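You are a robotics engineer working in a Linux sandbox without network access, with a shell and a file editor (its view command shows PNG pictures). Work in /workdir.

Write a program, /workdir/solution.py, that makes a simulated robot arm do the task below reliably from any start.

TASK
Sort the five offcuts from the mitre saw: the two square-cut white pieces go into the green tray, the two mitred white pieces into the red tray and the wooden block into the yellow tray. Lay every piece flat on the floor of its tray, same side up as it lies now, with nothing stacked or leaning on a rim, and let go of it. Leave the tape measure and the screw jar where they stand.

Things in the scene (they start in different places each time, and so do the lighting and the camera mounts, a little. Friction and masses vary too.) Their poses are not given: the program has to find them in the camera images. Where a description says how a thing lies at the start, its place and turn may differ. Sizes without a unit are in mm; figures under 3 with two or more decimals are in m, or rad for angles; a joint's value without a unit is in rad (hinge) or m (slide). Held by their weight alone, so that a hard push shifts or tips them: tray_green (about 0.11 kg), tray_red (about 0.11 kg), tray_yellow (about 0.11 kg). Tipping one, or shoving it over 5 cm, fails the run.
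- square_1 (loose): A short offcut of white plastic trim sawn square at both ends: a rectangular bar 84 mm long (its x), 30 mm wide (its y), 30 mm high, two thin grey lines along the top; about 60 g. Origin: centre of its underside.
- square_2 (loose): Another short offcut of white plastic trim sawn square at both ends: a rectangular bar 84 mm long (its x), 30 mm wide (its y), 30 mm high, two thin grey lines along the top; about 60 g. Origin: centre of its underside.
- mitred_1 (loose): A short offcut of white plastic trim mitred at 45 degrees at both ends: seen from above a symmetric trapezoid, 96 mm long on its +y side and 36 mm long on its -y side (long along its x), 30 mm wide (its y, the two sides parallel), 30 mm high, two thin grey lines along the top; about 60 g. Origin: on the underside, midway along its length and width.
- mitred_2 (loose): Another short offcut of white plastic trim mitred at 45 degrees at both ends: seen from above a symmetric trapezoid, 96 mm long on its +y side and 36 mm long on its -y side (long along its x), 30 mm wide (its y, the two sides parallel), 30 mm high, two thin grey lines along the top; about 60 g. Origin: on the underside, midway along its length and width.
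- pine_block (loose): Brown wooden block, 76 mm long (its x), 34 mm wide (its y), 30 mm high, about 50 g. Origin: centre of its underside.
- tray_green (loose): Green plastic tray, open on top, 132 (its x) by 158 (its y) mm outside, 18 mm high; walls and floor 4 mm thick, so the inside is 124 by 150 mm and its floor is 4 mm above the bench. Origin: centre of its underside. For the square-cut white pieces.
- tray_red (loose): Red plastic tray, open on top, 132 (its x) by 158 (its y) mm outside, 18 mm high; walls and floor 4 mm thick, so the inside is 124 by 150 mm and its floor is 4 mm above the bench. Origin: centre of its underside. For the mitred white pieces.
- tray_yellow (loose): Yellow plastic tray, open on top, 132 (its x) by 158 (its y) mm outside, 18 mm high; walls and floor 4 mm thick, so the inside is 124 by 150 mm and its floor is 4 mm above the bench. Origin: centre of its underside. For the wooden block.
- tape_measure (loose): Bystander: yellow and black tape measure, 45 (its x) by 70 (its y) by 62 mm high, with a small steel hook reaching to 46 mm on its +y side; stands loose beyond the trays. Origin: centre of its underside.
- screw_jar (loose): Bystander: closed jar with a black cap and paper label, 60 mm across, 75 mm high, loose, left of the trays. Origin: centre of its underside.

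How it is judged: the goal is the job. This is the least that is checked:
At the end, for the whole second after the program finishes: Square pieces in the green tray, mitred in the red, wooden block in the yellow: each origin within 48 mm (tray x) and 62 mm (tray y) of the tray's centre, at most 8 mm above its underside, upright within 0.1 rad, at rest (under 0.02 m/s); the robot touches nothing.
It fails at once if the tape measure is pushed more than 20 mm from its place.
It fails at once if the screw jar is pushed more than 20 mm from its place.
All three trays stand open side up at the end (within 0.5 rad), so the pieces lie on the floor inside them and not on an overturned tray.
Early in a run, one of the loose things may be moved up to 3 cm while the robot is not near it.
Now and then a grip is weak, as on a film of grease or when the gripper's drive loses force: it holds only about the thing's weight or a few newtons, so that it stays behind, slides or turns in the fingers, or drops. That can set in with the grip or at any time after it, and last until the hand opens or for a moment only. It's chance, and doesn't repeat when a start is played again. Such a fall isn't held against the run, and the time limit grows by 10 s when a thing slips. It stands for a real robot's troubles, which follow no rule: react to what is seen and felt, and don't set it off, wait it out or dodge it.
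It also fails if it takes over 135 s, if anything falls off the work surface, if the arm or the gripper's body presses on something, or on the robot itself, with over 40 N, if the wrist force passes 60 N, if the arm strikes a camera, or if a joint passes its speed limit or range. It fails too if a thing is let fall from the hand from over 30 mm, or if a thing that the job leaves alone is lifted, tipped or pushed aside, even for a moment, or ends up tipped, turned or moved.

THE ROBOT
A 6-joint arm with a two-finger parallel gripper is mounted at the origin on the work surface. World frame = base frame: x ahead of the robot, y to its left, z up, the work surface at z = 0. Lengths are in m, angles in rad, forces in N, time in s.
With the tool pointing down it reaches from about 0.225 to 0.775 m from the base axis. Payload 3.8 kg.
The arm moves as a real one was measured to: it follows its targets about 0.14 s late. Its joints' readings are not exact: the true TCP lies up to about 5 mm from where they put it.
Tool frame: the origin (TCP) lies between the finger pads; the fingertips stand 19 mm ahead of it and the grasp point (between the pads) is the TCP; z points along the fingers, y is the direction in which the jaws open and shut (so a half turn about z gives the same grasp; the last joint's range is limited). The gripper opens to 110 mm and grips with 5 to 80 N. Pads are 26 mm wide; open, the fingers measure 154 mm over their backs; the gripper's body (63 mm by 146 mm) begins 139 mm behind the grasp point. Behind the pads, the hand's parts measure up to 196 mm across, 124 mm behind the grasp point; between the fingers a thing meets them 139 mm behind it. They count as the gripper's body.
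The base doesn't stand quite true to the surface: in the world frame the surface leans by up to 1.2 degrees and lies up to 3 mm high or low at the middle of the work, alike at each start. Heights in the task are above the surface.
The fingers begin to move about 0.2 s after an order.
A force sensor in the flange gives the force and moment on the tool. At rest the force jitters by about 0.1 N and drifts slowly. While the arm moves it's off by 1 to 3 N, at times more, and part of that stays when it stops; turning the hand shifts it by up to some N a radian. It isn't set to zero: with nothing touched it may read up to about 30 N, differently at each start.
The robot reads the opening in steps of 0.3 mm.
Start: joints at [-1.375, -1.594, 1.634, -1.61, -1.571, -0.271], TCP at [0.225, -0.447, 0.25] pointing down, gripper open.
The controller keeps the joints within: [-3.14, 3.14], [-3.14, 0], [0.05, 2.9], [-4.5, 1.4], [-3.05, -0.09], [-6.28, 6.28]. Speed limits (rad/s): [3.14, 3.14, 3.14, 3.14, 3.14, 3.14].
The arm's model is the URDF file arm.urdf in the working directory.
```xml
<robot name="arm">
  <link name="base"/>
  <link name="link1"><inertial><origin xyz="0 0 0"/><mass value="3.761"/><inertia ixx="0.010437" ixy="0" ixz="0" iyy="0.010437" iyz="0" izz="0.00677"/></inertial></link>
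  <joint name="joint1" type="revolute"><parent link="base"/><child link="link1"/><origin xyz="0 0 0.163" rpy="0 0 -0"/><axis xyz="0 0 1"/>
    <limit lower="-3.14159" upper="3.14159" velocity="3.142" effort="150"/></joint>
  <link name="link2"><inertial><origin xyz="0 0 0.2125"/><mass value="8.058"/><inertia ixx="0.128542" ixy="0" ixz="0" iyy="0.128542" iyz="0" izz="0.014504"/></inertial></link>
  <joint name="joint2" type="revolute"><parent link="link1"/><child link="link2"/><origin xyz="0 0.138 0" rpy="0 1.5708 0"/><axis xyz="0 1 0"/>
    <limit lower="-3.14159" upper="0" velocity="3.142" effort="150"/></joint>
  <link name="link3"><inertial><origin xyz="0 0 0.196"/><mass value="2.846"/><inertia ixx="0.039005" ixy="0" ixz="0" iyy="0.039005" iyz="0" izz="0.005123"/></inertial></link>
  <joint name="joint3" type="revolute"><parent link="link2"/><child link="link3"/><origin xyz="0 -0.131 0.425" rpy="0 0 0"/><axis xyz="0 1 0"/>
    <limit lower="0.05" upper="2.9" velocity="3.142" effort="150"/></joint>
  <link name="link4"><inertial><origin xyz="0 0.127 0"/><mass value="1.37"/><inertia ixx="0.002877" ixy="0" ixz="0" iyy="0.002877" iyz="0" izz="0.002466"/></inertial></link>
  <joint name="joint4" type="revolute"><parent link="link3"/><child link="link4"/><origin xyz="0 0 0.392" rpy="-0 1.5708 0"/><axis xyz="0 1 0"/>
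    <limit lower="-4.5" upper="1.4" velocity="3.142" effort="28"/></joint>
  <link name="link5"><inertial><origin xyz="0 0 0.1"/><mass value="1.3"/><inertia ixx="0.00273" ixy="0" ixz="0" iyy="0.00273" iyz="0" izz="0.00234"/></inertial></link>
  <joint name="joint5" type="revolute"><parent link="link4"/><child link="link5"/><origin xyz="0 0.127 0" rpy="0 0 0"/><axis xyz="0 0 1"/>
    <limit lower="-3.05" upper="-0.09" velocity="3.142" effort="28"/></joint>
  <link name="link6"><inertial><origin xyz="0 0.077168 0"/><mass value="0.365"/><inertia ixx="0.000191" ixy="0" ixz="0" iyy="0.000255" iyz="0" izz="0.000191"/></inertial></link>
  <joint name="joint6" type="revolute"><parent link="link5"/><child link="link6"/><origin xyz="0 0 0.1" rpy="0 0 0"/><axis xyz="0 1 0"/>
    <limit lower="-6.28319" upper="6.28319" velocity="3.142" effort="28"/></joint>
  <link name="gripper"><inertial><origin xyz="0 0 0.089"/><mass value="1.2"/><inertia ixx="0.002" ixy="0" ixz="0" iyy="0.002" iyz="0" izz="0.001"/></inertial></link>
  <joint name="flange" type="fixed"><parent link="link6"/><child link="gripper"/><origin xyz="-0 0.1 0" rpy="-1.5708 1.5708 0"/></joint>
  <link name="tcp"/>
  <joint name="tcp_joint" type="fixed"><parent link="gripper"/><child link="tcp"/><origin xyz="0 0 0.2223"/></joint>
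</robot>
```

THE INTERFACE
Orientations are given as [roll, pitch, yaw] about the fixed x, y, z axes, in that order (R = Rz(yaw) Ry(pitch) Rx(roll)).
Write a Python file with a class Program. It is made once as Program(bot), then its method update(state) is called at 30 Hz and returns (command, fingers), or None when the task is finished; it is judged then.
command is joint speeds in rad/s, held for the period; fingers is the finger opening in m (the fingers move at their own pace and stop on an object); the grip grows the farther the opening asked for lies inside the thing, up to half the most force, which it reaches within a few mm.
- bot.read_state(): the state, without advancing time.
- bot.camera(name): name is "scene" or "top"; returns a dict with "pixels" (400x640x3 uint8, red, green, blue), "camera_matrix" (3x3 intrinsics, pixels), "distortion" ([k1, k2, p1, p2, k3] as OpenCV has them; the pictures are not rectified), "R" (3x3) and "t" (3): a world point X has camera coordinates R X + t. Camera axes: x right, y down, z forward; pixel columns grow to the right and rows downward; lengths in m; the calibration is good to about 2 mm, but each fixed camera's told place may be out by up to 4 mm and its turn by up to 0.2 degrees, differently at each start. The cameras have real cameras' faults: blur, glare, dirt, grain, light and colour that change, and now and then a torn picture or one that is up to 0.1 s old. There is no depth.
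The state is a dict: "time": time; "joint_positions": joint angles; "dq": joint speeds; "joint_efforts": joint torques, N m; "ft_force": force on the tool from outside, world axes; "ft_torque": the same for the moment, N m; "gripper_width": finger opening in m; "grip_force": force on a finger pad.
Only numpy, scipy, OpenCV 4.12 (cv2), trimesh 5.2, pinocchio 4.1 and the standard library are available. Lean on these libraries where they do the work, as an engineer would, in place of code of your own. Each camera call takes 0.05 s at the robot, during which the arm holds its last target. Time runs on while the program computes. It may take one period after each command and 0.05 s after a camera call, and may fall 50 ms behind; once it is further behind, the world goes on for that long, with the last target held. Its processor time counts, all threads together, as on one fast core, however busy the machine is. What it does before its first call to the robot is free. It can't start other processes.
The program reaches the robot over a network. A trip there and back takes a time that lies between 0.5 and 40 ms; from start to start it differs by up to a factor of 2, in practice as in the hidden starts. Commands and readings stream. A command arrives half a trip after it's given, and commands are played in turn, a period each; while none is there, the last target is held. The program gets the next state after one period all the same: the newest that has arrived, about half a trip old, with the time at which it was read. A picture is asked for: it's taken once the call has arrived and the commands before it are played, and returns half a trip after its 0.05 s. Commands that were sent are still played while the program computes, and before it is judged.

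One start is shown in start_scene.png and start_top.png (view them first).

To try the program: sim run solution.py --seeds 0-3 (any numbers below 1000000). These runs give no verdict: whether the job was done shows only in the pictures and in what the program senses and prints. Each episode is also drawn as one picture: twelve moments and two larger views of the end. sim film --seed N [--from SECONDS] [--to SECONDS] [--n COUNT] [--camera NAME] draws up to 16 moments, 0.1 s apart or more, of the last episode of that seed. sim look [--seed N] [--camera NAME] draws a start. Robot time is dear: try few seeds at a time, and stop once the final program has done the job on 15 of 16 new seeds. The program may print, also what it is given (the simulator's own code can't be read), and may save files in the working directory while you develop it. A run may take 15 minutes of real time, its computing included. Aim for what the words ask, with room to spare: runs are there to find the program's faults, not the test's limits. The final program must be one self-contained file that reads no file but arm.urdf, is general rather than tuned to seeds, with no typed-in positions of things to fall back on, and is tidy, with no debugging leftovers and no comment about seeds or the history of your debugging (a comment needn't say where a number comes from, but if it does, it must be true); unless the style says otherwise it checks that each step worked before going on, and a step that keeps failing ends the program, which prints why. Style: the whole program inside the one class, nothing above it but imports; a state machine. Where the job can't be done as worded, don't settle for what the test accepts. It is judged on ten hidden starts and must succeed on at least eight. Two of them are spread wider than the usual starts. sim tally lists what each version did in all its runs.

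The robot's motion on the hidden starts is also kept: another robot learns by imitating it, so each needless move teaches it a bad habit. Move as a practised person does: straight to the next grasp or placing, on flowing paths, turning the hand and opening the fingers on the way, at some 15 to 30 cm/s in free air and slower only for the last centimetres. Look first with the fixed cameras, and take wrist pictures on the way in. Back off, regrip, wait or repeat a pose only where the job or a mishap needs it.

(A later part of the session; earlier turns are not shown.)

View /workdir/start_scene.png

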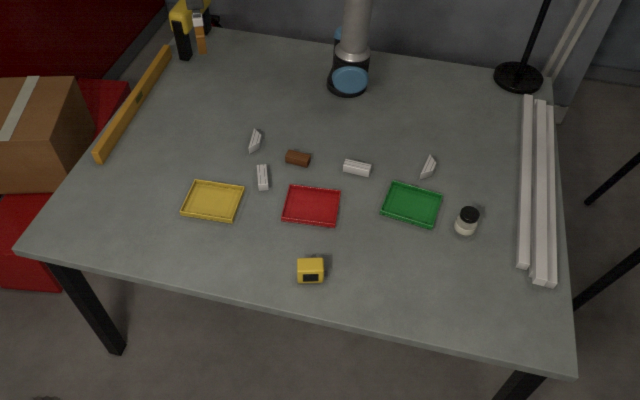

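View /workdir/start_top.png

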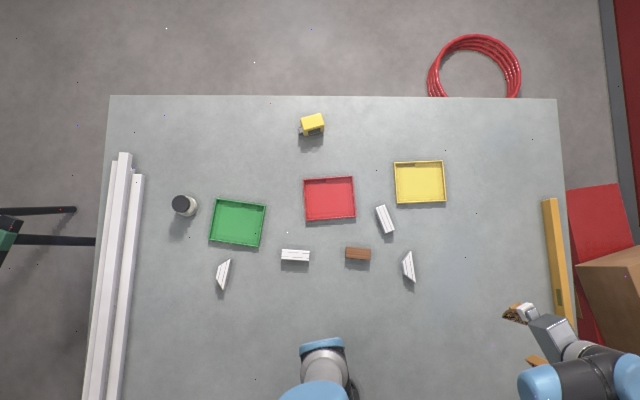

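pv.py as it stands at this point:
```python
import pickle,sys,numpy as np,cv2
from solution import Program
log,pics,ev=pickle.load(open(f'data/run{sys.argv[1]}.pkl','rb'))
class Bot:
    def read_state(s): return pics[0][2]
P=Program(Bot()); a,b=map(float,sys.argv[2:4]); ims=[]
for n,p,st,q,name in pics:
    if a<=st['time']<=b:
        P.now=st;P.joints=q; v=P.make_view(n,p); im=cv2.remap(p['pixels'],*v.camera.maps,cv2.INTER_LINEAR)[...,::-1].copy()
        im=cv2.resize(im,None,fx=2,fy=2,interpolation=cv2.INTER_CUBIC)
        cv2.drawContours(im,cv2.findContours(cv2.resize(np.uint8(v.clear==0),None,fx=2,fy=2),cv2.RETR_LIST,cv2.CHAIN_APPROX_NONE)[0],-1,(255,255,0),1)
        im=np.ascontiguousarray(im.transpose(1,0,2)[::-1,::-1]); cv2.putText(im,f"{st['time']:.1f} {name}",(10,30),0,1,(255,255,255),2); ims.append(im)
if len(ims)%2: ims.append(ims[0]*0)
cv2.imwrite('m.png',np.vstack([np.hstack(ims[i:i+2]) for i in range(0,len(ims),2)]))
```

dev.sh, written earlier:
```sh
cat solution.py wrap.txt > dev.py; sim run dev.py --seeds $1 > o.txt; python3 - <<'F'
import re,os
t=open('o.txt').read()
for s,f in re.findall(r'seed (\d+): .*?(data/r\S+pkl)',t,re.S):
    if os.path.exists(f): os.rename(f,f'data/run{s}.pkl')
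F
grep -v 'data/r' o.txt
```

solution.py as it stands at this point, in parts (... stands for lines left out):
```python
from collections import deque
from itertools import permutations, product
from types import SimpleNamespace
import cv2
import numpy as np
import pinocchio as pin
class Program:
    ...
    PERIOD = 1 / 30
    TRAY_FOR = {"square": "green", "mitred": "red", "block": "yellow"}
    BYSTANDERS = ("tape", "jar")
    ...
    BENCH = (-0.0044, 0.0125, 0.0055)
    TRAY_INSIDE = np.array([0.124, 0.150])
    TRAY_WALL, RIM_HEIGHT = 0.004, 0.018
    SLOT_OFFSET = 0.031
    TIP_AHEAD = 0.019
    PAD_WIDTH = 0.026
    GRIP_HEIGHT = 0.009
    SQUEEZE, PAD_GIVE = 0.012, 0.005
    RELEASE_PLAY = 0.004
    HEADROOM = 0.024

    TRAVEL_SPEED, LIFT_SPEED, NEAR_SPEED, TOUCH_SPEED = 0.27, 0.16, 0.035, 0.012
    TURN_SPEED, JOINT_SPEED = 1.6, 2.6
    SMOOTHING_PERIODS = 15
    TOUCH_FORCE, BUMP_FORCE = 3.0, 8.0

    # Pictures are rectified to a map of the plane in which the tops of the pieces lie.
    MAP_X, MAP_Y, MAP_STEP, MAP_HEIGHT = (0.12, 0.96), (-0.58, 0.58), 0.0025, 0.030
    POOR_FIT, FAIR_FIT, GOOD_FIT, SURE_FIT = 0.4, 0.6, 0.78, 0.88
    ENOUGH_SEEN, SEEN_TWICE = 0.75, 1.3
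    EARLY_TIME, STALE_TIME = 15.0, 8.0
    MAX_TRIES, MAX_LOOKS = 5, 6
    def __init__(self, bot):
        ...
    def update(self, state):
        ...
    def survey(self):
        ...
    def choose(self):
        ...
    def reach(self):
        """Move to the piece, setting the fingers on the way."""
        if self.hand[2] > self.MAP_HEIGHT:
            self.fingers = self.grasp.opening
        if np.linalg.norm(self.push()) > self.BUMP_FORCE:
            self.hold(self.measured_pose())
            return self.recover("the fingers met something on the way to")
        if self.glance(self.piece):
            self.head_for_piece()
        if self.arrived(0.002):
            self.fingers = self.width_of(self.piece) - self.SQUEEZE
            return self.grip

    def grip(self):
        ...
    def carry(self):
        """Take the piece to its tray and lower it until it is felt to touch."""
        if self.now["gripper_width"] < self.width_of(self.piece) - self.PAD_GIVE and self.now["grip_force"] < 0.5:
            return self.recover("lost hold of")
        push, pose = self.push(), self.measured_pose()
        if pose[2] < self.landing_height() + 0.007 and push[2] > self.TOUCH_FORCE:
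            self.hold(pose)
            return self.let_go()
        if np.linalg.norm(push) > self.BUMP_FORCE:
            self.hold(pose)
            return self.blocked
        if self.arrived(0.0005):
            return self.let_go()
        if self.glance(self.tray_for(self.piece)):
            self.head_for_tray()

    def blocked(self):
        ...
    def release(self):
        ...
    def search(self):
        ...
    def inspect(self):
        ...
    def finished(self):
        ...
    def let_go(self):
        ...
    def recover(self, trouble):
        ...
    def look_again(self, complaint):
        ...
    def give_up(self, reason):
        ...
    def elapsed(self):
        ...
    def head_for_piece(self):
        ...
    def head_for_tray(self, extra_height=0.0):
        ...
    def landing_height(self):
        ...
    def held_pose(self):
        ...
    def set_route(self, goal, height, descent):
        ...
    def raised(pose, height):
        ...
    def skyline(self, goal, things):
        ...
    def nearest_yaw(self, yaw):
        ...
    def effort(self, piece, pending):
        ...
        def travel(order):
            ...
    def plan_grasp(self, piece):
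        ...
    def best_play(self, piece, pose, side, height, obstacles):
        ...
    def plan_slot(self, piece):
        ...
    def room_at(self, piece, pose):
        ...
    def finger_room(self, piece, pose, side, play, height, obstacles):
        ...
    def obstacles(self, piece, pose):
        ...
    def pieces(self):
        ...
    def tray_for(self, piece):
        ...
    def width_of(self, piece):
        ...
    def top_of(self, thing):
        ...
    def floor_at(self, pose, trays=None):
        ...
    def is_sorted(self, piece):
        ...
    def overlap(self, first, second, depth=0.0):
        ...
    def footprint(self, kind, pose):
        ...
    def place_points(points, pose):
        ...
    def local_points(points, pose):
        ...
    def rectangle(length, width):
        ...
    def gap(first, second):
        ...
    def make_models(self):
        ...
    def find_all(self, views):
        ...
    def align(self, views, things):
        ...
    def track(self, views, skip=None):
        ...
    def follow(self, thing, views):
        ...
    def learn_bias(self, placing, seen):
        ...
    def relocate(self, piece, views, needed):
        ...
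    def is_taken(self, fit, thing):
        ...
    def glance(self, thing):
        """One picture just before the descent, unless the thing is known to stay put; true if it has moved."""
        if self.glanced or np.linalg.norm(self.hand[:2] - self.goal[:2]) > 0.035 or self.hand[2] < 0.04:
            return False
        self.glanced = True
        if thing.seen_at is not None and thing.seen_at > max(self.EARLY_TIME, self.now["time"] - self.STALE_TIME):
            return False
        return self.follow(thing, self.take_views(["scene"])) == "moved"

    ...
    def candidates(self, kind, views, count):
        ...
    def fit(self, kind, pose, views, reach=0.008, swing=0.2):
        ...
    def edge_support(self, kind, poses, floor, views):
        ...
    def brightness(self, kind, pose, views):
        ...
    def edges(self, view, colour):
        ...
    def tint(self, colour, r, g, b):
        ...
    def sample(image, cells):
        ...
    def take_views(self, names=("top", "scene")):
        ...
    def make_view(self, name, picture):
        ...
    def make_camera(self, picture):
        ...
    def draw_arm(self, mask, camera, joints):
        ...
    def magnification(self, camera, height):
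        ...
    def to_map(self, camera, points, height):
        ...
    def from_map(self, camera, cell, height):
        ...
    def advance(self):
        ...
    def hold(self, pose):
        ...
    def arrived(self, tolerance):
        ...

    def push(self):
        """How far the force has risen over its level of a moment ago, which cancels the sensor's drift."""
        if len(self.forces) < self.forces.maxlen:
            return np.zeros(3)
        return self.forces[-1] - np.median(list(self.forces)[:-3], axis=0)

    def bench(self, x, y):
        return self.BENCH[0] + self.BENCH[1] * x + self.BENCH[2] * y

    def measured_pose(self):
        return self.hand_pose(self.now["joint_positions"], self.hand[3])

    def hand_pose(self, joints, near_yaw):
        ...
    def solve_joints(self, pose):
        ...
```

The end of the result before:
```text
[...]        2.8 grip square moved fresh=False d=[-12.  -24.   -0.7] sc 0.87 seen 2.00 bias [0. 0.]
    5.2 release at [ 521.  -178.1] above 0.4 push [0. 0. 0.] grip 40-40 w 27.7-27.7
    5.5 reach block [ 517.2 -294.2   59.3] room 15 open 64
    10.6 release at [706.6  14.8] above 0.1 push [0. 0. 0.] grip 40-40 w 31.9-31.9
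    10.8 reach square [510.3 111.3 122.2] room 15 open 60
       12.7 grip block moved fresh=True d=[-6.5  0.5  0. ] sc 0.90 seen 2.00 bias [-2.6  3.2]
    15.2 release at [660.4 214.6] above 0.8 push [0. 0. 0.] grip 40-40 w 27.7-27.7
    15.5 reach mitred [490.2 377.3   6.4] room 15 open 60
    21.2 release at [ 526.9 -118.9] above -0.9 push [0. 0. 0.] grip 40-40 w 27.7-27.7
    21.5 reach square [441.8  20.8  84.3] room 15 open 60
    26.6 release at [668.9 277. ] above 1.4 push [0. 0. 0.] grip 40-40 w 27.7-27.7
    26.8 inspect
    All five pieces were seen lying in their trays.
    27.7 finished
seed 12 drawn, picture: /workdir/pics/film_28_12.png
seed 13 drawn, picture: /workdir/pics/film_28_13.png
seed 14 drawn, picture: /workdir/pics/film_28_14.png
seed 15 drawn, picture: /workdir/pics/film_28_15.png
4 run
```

```bash
cd /workdir; python3 pv.py 12 4.7 7.5; python3 - <<'E'
import pickle,numpy as np,glob
for f in sorted(glob.glob('data/run*.pkl')):
    log=pickle.load(open(f,'rb'))[0]; F=np.array([l[4] for l in log])
    for i in range(14,len(log)):
        if log[i][1] in('reach','carry') and all(l[1]==log[i][1] for l in log[i-14:i]):
            p=F[i]-np.median(F[i-13:i-2],0)
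            if log[i][3][2]>0.02 and np.linalg.norm(p)>5.8: print(f,round(log[i][0],2),log[i][1],log[i][3].round(3),p.round(1))
E
```

View /workdir/m.png

```text
data/run0.pkl 7.16 reach [ 0.577 -0.114  0.058  2.371] [3.3 4.5 1.8]
data/run13.pkl 10.17 carry [0.647 0.122 0.067 0.089] [ 5.9 -0.  -1.3]
data/run8.pkl 5.79 carry [0.625 0.267 0.062 0.124] [3.6 5.5 0.7]
data/run8.pkl 8.21 reach [0.562 0.194 0.058 0.484] [-4.3 -6.5  0.3]
```

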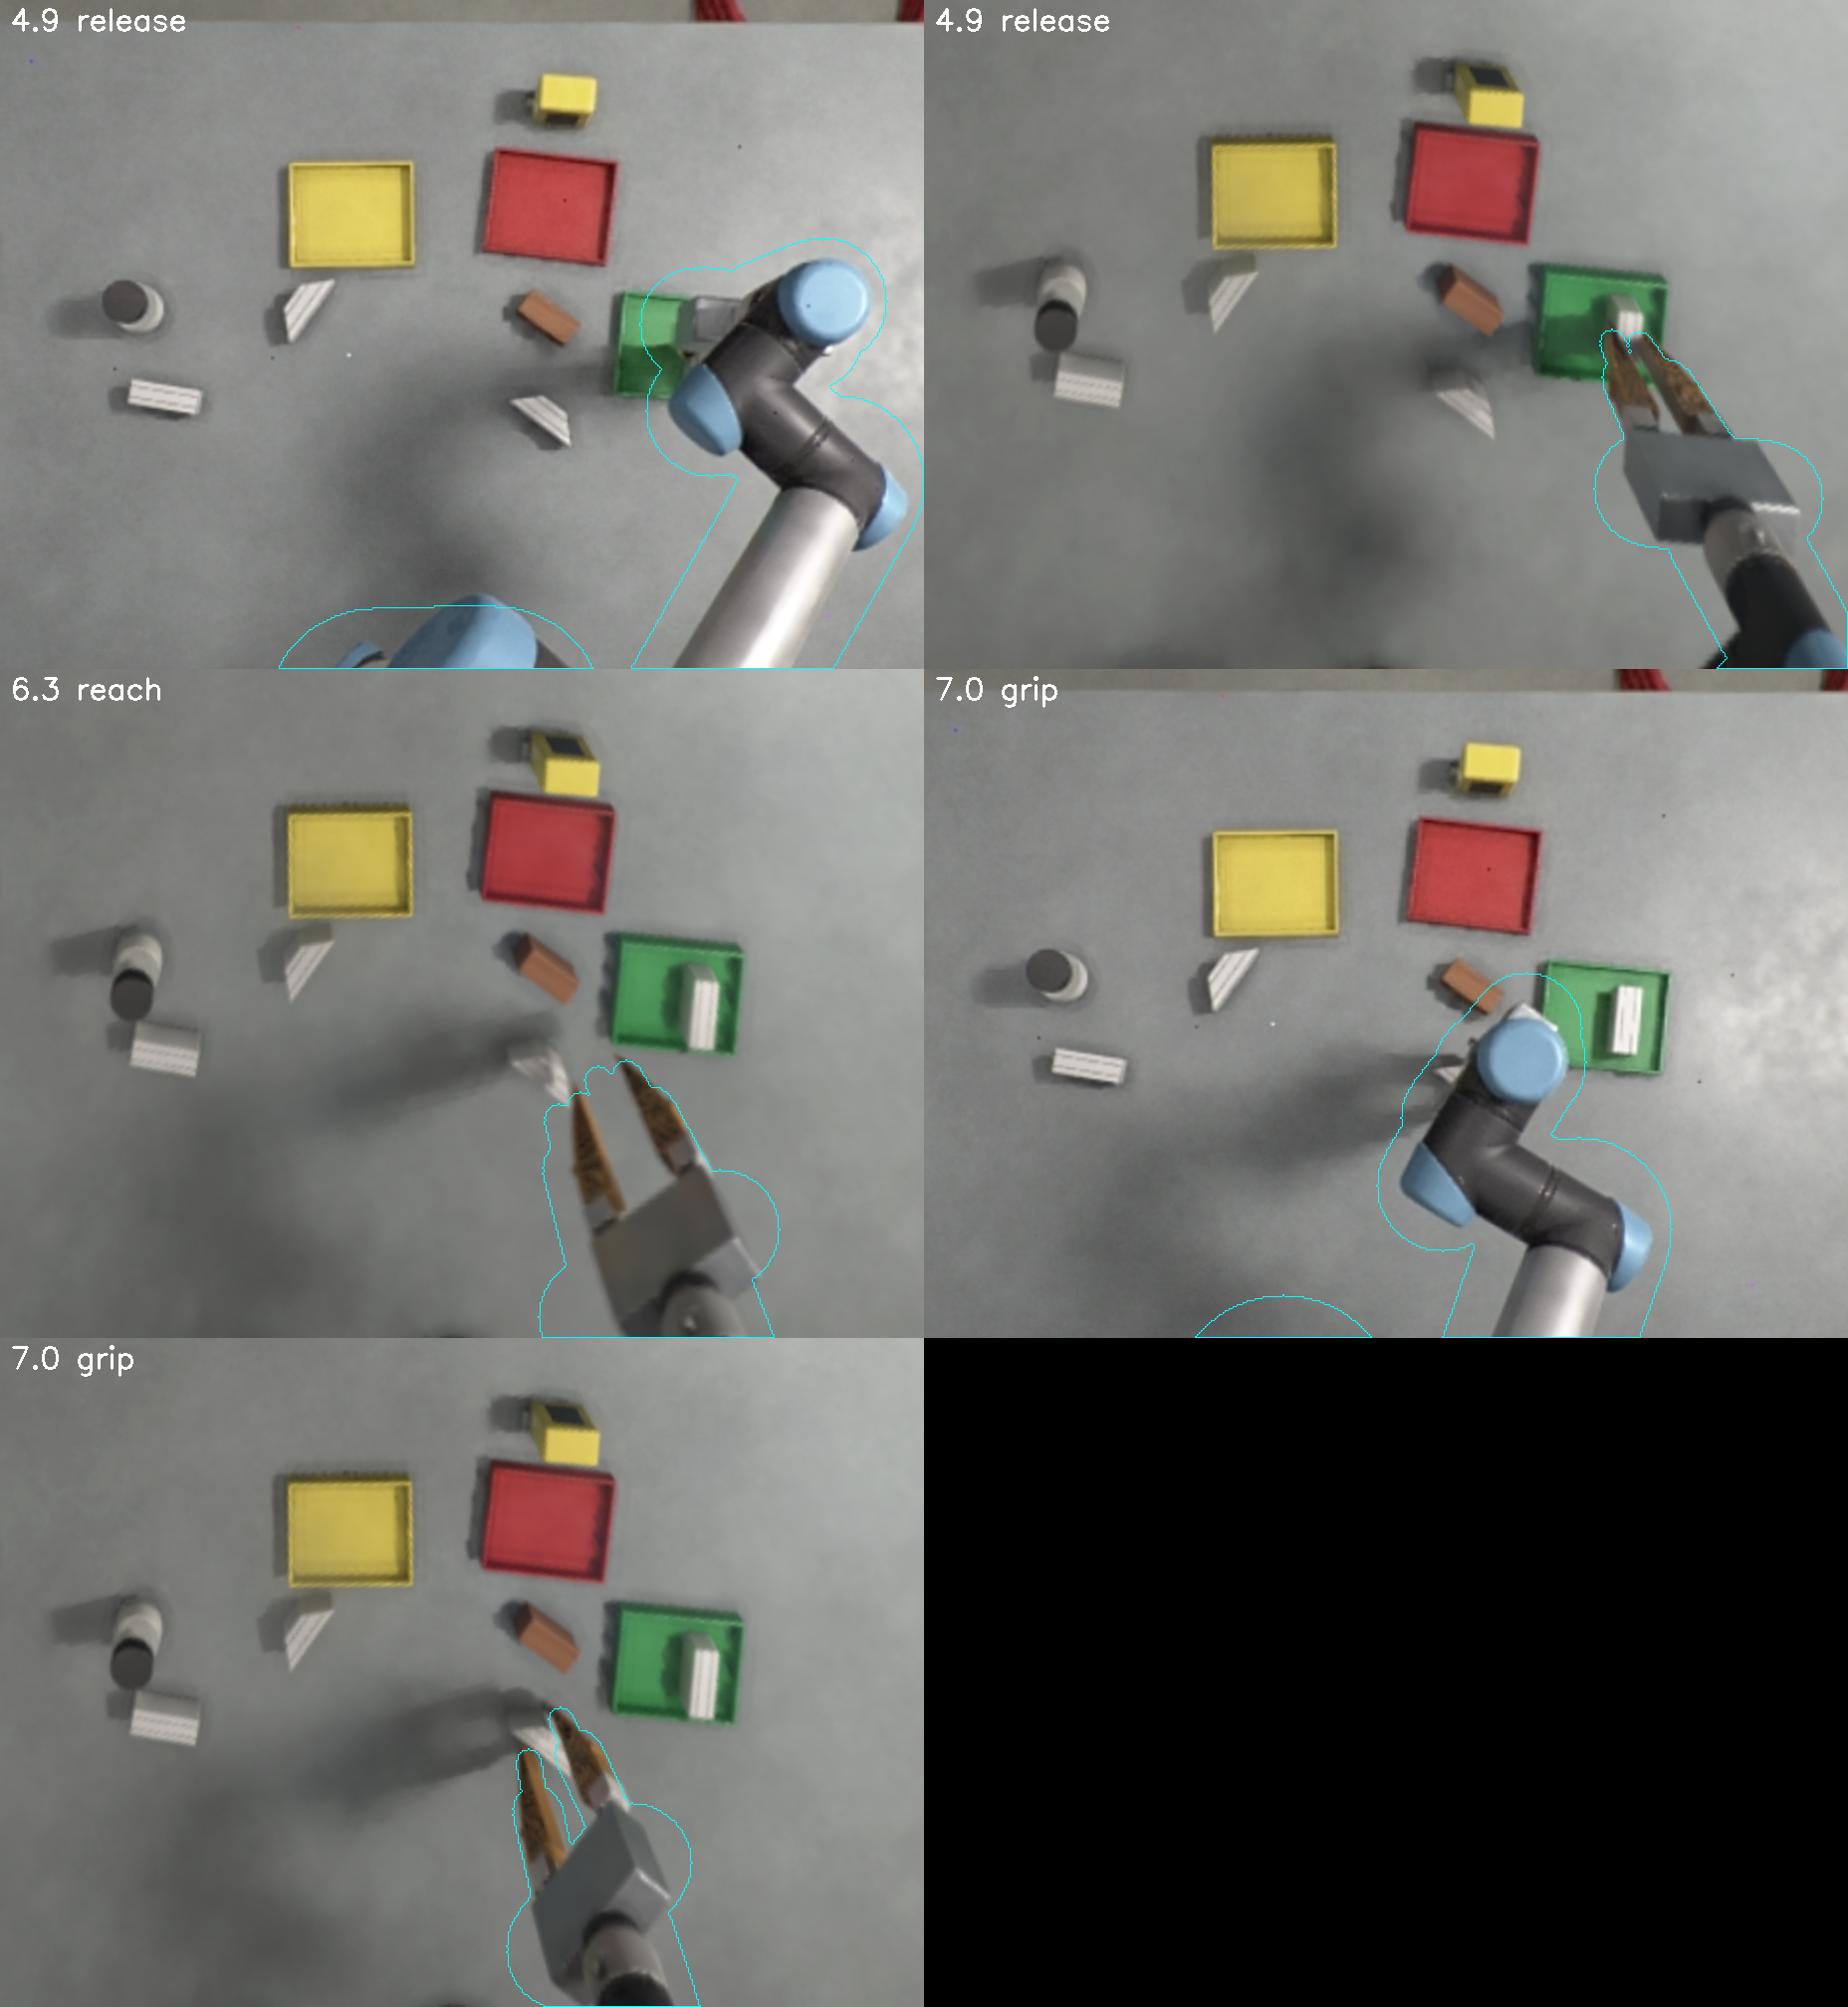

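```bash
cd /workdir; python3 - <<'E'
s=open('solution.py').read()
def rep(a,b,n=1):
    global s
    assert s.count(a)==n,(a,s.count(a)); s=s.replace(a,b)
rep("np.linalg.norm(self.push()) > self.BUMP_FORCE","self.bumped()")
rep("""        push, pose = self.push(), self.measured_pose()
""","""        pose = self.measured_pose()
""")
rep("and push[2] > self.TOUCH_FORCE","and self.push()[2] > self.TOUCH_FORCE")
rep("np.linalg.norm(push) > self.BUMP_FORCE","self.bumped()")
rep("TOUCH_FORCE, BUMP_FORCE = 3.0, 8.0","TOUCH_FORCE, BUMP_FORCE = 3.0, np.array([13.0, 13.0, 7.0])")
rep("    def bench(self","""    def bumped(self):
        return np.linalg.norm(self.push() / self.BUMP_FORCE) > 1

    def bench(self""")
rep("15.0, 8.0","9.0, 8.0"); rep("> 0.035 or self.hand[2]","> 0.022 or self.hand[2]")
open('solution.py','w').write(s)
E
cp wrap.txt wrap0.txt; cat >> wrap.txt <<'E'
    CASES=CASELIST
    def head_for_tray(s,extra_height=0.0):
        s._drop=None
        if s.piece.tries==1 and not getattr(s.piece,'done',0):
            s.piece.done=1; s._k=getattr(s,'_k',-1)+1; c=s.CASES[s._k]
            if c:
                tr=s.tray_for(s.piece)
                if c[3]: tr=[t for t in s.things[:3] if t is not tr][0]
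                g=np.r_[s.place_points(np.array(c[:2]),tr.pose),0.035,s.nearest_yaw(tr.pose[2]+c[2])]
                s.set_route(g,0.07,[(0.035,0.08)]); s.glanced=True; s._drop=0; print('   STAGED',c); return
        super().head_for_tray(extra_height)
    def carry(s):
        if s._drop is None: return super().carry()
        if s.arrived(0.001):
            s._drop+=1
            if s._drop==3: s.fingers=0.07
            if s._drop==25: s._drop=None; return s.recover('staged drop of')
E
cp wrap.txt wrapS.txt
sed 's/CASELIST/[(-0.058,0.0,0,0),(0,0.066,0,0),(0,0,0.7,1),(-0.08,0.02,0.4,0),None]/' wrapS.txt > wrap.txt; bash dev.sh 3| grep -v "there fresh"
sed 's/CASELIST/[(0,0,0.8,0),(-0.05,0.05,0.7,0),(0,-0.072,0,0),None,(0,0.054,0,0)]/' wrapS.txt > wrap.txt; bash dev.sh 5| grep -v "there fresh"
```

```text
seed 3: ran (54.29 s, 0.81 s of it while the program computed)
  peaks (forces smoothed over 0.04 s; joint_speed as a share of its limit): {'wrist_N': 13.61, 'joint_speed': 0.48}
  printed:
    0.0 reach square [ 421.1 -366.5   95.7] room 15 open 60
       STAGED (-0.058, 0.0, 0, 0)
    6.0 s: staged drop of the square piece
    6.0 search
       6.9 search square moved fresh=False d=[-20.    0.5  -0.7] sc 0.85 seen 2.00 bias [0. 0.]
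       relocate square True [ 421.1 -366.5   95.7] [501.2 -20.4   4.3]
    6.9 reach square [501.2 -20.4   4.3] room 6 open 52
    11.2 release at [558.7 -43.8] above -2.6 push [0. 0. 0.] grip 40-40 w 27.7-27.7
    11.4 reach block [484.6 114.5  14.3] room 13 open 64
       13.1 grip square moved fresh=True d=[15.5 -0.5  2.9] sc 0.95 seen 2.00 bias [0. 0.]
       STAGED (0, 0.066, 0, 0)
    16.4 s: staged drop of the block piece
    16.4 search
       17.3 search square moved fresh=False d=[ 6.   0.  -0.7] sc 0.95 seen 2.00 bias [0. 0.]
       relocate block True [484.6 114.5  14.3] [652.2 311.1  -0.7]
    17.3 reach square [595.2 -43.9   3.6] room 10 open 56
    22.1 release at [573.7 -43.5] above 0.3 push [0. 0. 0.] grip 40-40 w 27.7-27.7
    22.4 reach square [474.6 332.5 115. ] room 15 open 60
       STAGED (0, 0, 0.7, 1)
    29.5 s: staged drop of the square piece
    29.5 search
       relocate square True [474.6 332.5 115. ] [ 667.7 -291.9   44.3]
    30.3 reach square [ 667.7 -291.9   44.3] room 15 open 60
    35.3 release at [572.1  20.1] above 0.1 push [0. 0. 0.] grip 40-40 w 27.7-27.7
    35.6 reach mitred [450.1 223.5 227.9] room 15 open 60
       STAGED (-0.08, 0.02, 0.4, 0)
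    41.6 s: staged drop of the mitred piece
    41.6 search
       relocate mitred True [450.1 223.5 227.9] [ 566.2 -242.9  207.9]
    42.4 reach mitred [ 566.2 -242.9  207.9] room 5 open 50
    45.1 blocked at [ 563.3 -236.2] above 14.6 push [0. 0. 0.] grip 38-39 w 29.2-31.6
    47.2 release at [ 662.5 -248.4] above 3.9 push [0. 0. 0.] grip 39-39 w 29.2-29.2
    47.5 reach mitred [ 475.6 -246.5    1.4] room 15 open 60
       49.1 grip mitred moved fresh=True d=[-8.5  1.   7.9] sc 0.95 seen 2.00 bias [-1.4 -1. ]
    51.8 release at [ 658.2 -311.2] above 0.6 push [0. 0. 0.] grip 40-40 w 27.7-27.7
    52.0 inspect
    All five pieces were seen lying in their trays.
    52.9 finished
seed 3 drawn, picture: /workdir/pics/film_29_3.png
1 run
seed 5: ran (38.12 s, 0.74 s of it while the program computed)
  peaks (forces smoothed over 0.04 s; joint_speed as a share of its limit): {'wrist_N': 11.01, 'joint_speed': 0.53}
  printed:
    0.0 reach block [ 310.9 -280.7  100.8] room 15 open 64
       STAGED (0, 0, 0.8, 0)
    6.2 s: staged drop of the block piece
    6.2 search
       relocate block True [ 310.9 -280.7  100.8] [642.2 -37.7  38.6]
    7.0 reach mitred [507.9   1.3 100. ] room 15 open 60
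       8.6 grip mitred moved fresh=False d=[ 19.  -13.5   1.4] sc 0.85 seen 2.00 bias [0. 0.]
       STAGED (-0.05, 0.05, 0.7, 0)
    11.7 s: staged drop of the mitred piece
    11.7 search
       relocate mitred True [507.9   1.3 100. ] [638.2 214.3  28.6]
    12.6 reach mitred [638.2 214.3  28.6] room 15 open 60
    16.6 release at [604.6 235.8] above 7.7 push [0. 0. 0.] grip 39-39 w 28.6-28.6
    16.9 reach square [517.4 110.8  16.4] room 15 open 60
       18.4 grip mitred moved fresh=True d=[ 6.5 -5.  -0.7] sc 0.95 seen 1.96 bias [ 2.1 -5.3]
       STAGED (0, -0.072, 0, 0)
    22.5 s: staged drop of the square piece
    22.5 search
       relocate square True [517.4 110.8  16.4] [ 642.4 -343.4   -0.7]
    23.4 reach mitred [ 518.9 -217.2   80.7] room 15 open 60
    28.9 release at [610.8 302.5] above 1.3 push [0. 0. 0.] grip 40-40 w 27.7-27.7
    29.2 reach square [356.4 311.8  66.5] room 15 open 60
       31.1 grip mitred moved fresh=True d=[-7.   4.5  2.1] sc 0.96 seen 2.00 bias [-2. -3.]
       STAGED (0, 0.054, 0, 0)
    35.7 s: staged drop of the square piece
    35.7 search
       relocate square True [356.4 311.8  66.5] [ 646.2 -250.2  169.3]
    36.6 inspect
    All five pieces were seen lying in their trays.
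    36.7 finished
seed 5 drawn, picture: /workdir/pics/film_30_5.png
1 run
```

```bash
cd /workdir; cat > crop.py <<'E'
import pickle,sys,numpy as np,cv2
ims=[]
for s in sys.argv[1:]:
    log,pics,ev=pickle.load(open(f'data/run{s}.pkl','rb'))
    for n,p,st,q,name in pics:
        if n=='scene' and name in('search','inspect','blocked'):
            im=cv2.resize(p['pixels'][150:270,170:470,::-1],None,fx=3,fy=3,interpolation=cv2.INTER_CUBIC); cv2.putText(im,f"{s} {st['time']:.1f} {name}",(10,30),0,1,(255,255,255),2); ims.append(im)
if len(ims)%2: ims.append(ims[0]*0)
cv2.imwrite('m.png',np.vstack([np.hstack(ims[i:i+2]) for i in range(0,len(ims),2)]))
E
python3 crop.py 3 5
```

View /workdir/m.png

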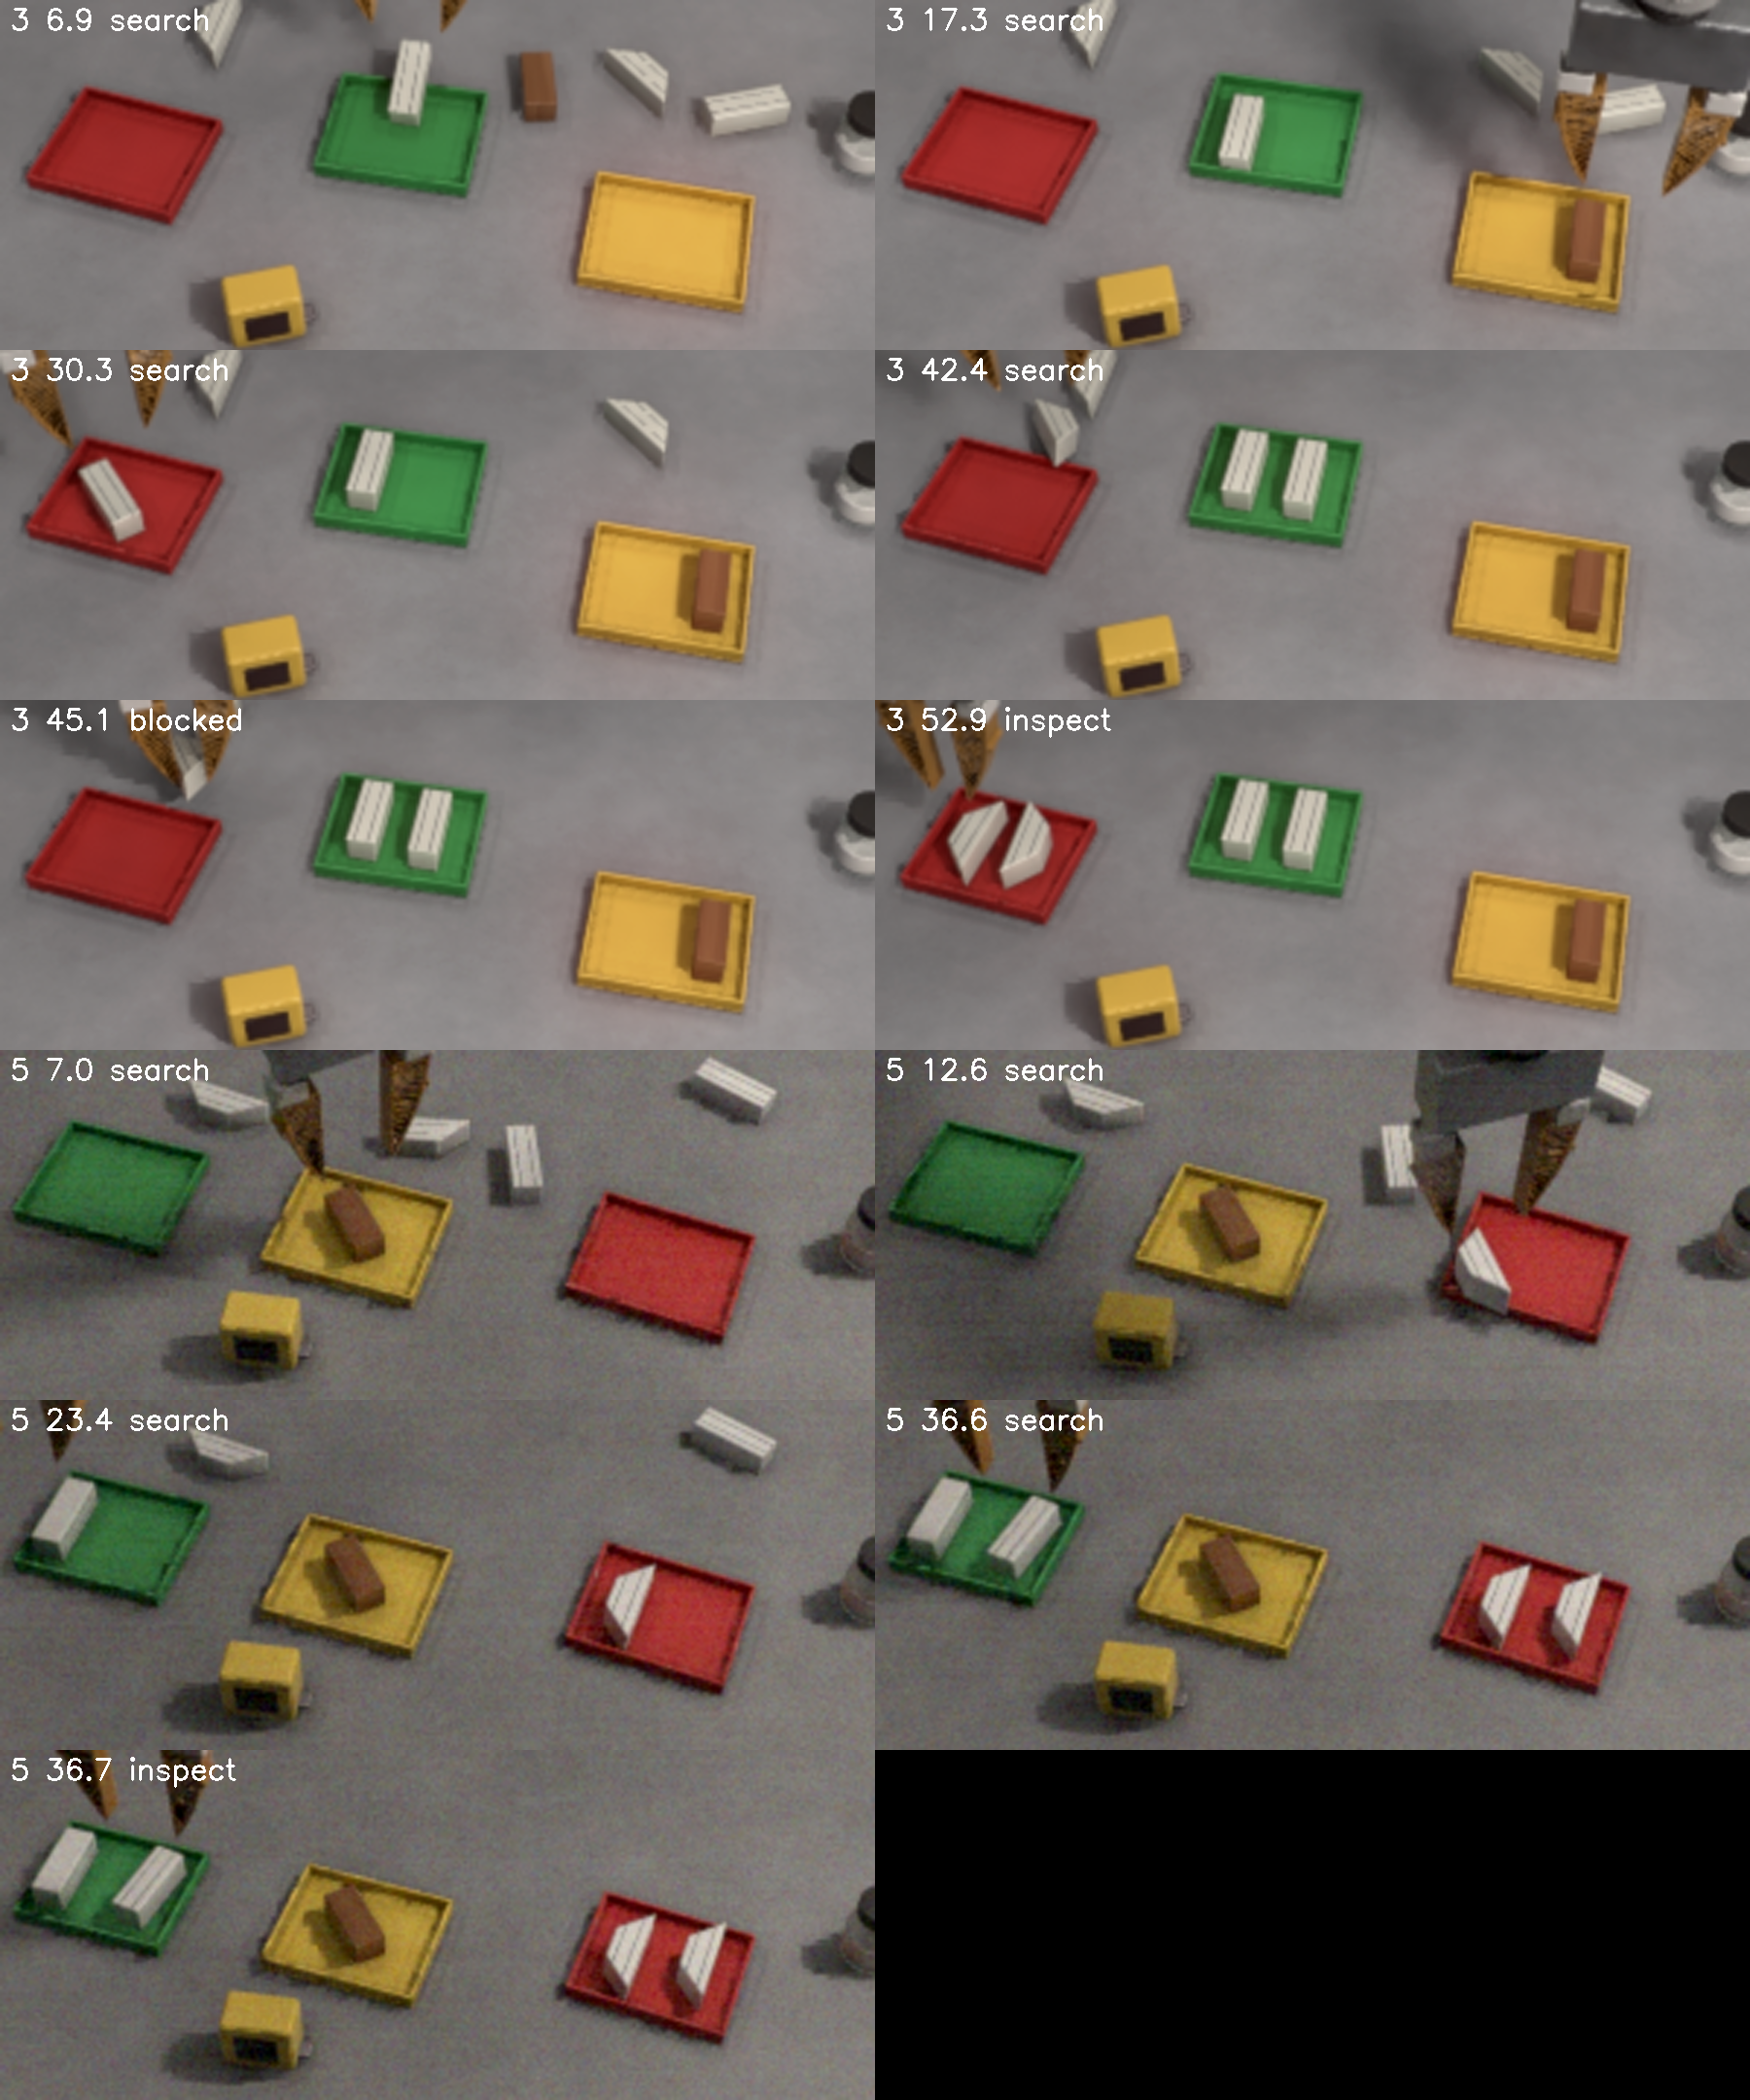

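```bash
cd /workdir; cat > ln.py <<'E'
import pickle,sys,numpy as np,cv2,glob
from solution import Program
def lines(P,pose,view):
    centre,turn=complex(*pose[:2]),np.exp(1j*pose[2])
    grid=np.linspace(-0.016,0.016,13)[None]+1j*np.arange(-8,9)[:,None]*0.001
    cells=P.to_map(view.camera,centre+turn*grid,0.03+P.floor_at(pose))
    if P.sample(view.clear,cells).min()<0.9: return None
    pr=np.log(P.sample(view.rgb[1],cells).mean(1))
    return pr
out=[]
for f in sorted(glob.glob('data/run*.pkl')):
    log,pics,ev=pickle.load(open(f,'rb'))
    class Bot:
        def read_state(s): return pics[0][2]
        def camera(s,n): return pics[0 if n=='top' else 1][1]
    P=Program(Bot()); vs=P.take_views(); P.find_all(vs)
    def m(vs):
        r=[]
        for t in P.pieces()[1:]:
            q=[]
            for v in vs:
                pr=lines(P,P.fit(t.kind,t.pose,[v],0.004,0.1).pose,v)
                q.append(-9 if pr is None else int(1000*min(pr[6:11].max()-pr[:6].min(),pr[6:11].max()-pr[11:].min())))
            r.append(tuple(q))
        return r
    a=m(vs)
    for t,(k,p) in zip(P.things,ev[-1][2]): t.kind=k;t.pose=p
    P.now=pics[-1][2];P.joints=pics[-1][3]
    print(f,a,m([P.make_view(n,p) for n,p,*_ in pics[-2:]]))
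E
python3 ln.py
```

```text
data/run0.pkl [(86, 5), (83, 31), (90, 23), (49, 35)] [(74, 56), (79, 38), (61, 38), (-9, 29)]
data/run1.pkl [(43, 47), (28, 58), (47, 57), (57, 62)] [(44, 45), (-9, 50), (49, 49), (23, 56)]
data/run10.pkl [(70, 51), (62, 63), (45, 43), (74, 57)] [(66, 53), (62, 36), (-9, 36), (62, 66)]
data/run11.pkl [(28, 128), (30, 62), (-9, 69), (-9, 56)] [(32, 78), (-9, 72), (-9, 61), (-9, 63)]
data/run12.pkl [(64, 52), (72, 52), (75, 51), (70, 38)] [(-9, 54), (-9, 65), (48, 71), (44, 73)]
data/run13.pkl [(70, 58), (76, 69), (69, 67), (80, 63)] [(-9, 47), (74, 67), (72, 75), (-9, 68)]
data/run14.pkl [(81, 69), (79, 62), (68, 51), (74, 39)] [(-9, 76), (-9, 97), (-9, 67), (-9, 64)]
data/run15.pkl [(75, 58), (13, 29), (69, 35), (80, 34)] [(-9, 84), (28, 40), (-9, 78), (33, 74)]
data/run2.pkl [(76, 65), (81, 45), (84, 70), (67, 41)] [(-9, 58), (48, 65), (60, 67), (63, 68)]
data/run3.pkl [(73, 41), (55, 56), (74, 30), (70, 33)] [(40, 71), (-9, 56), (3, 63), (4, 77)]
data/run5.pkl [(39, 58), (49, 79), (47, 44), (42, 64)] [(-9, 8), (34, 72), (34, 68), (-9, 54)]
data/run8.pkl [(80, 42), (77, 44), (77, 56), (79, 72)] [(33, 23), (13, 22), (-9, -9), (50, 56)]
data/run9.pkl [(-9, 66), (25, 47), (-9, 59), (-9, 59)] [(-9, 53), (-9, 44), (-9, 59), (-9, 58)]
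```

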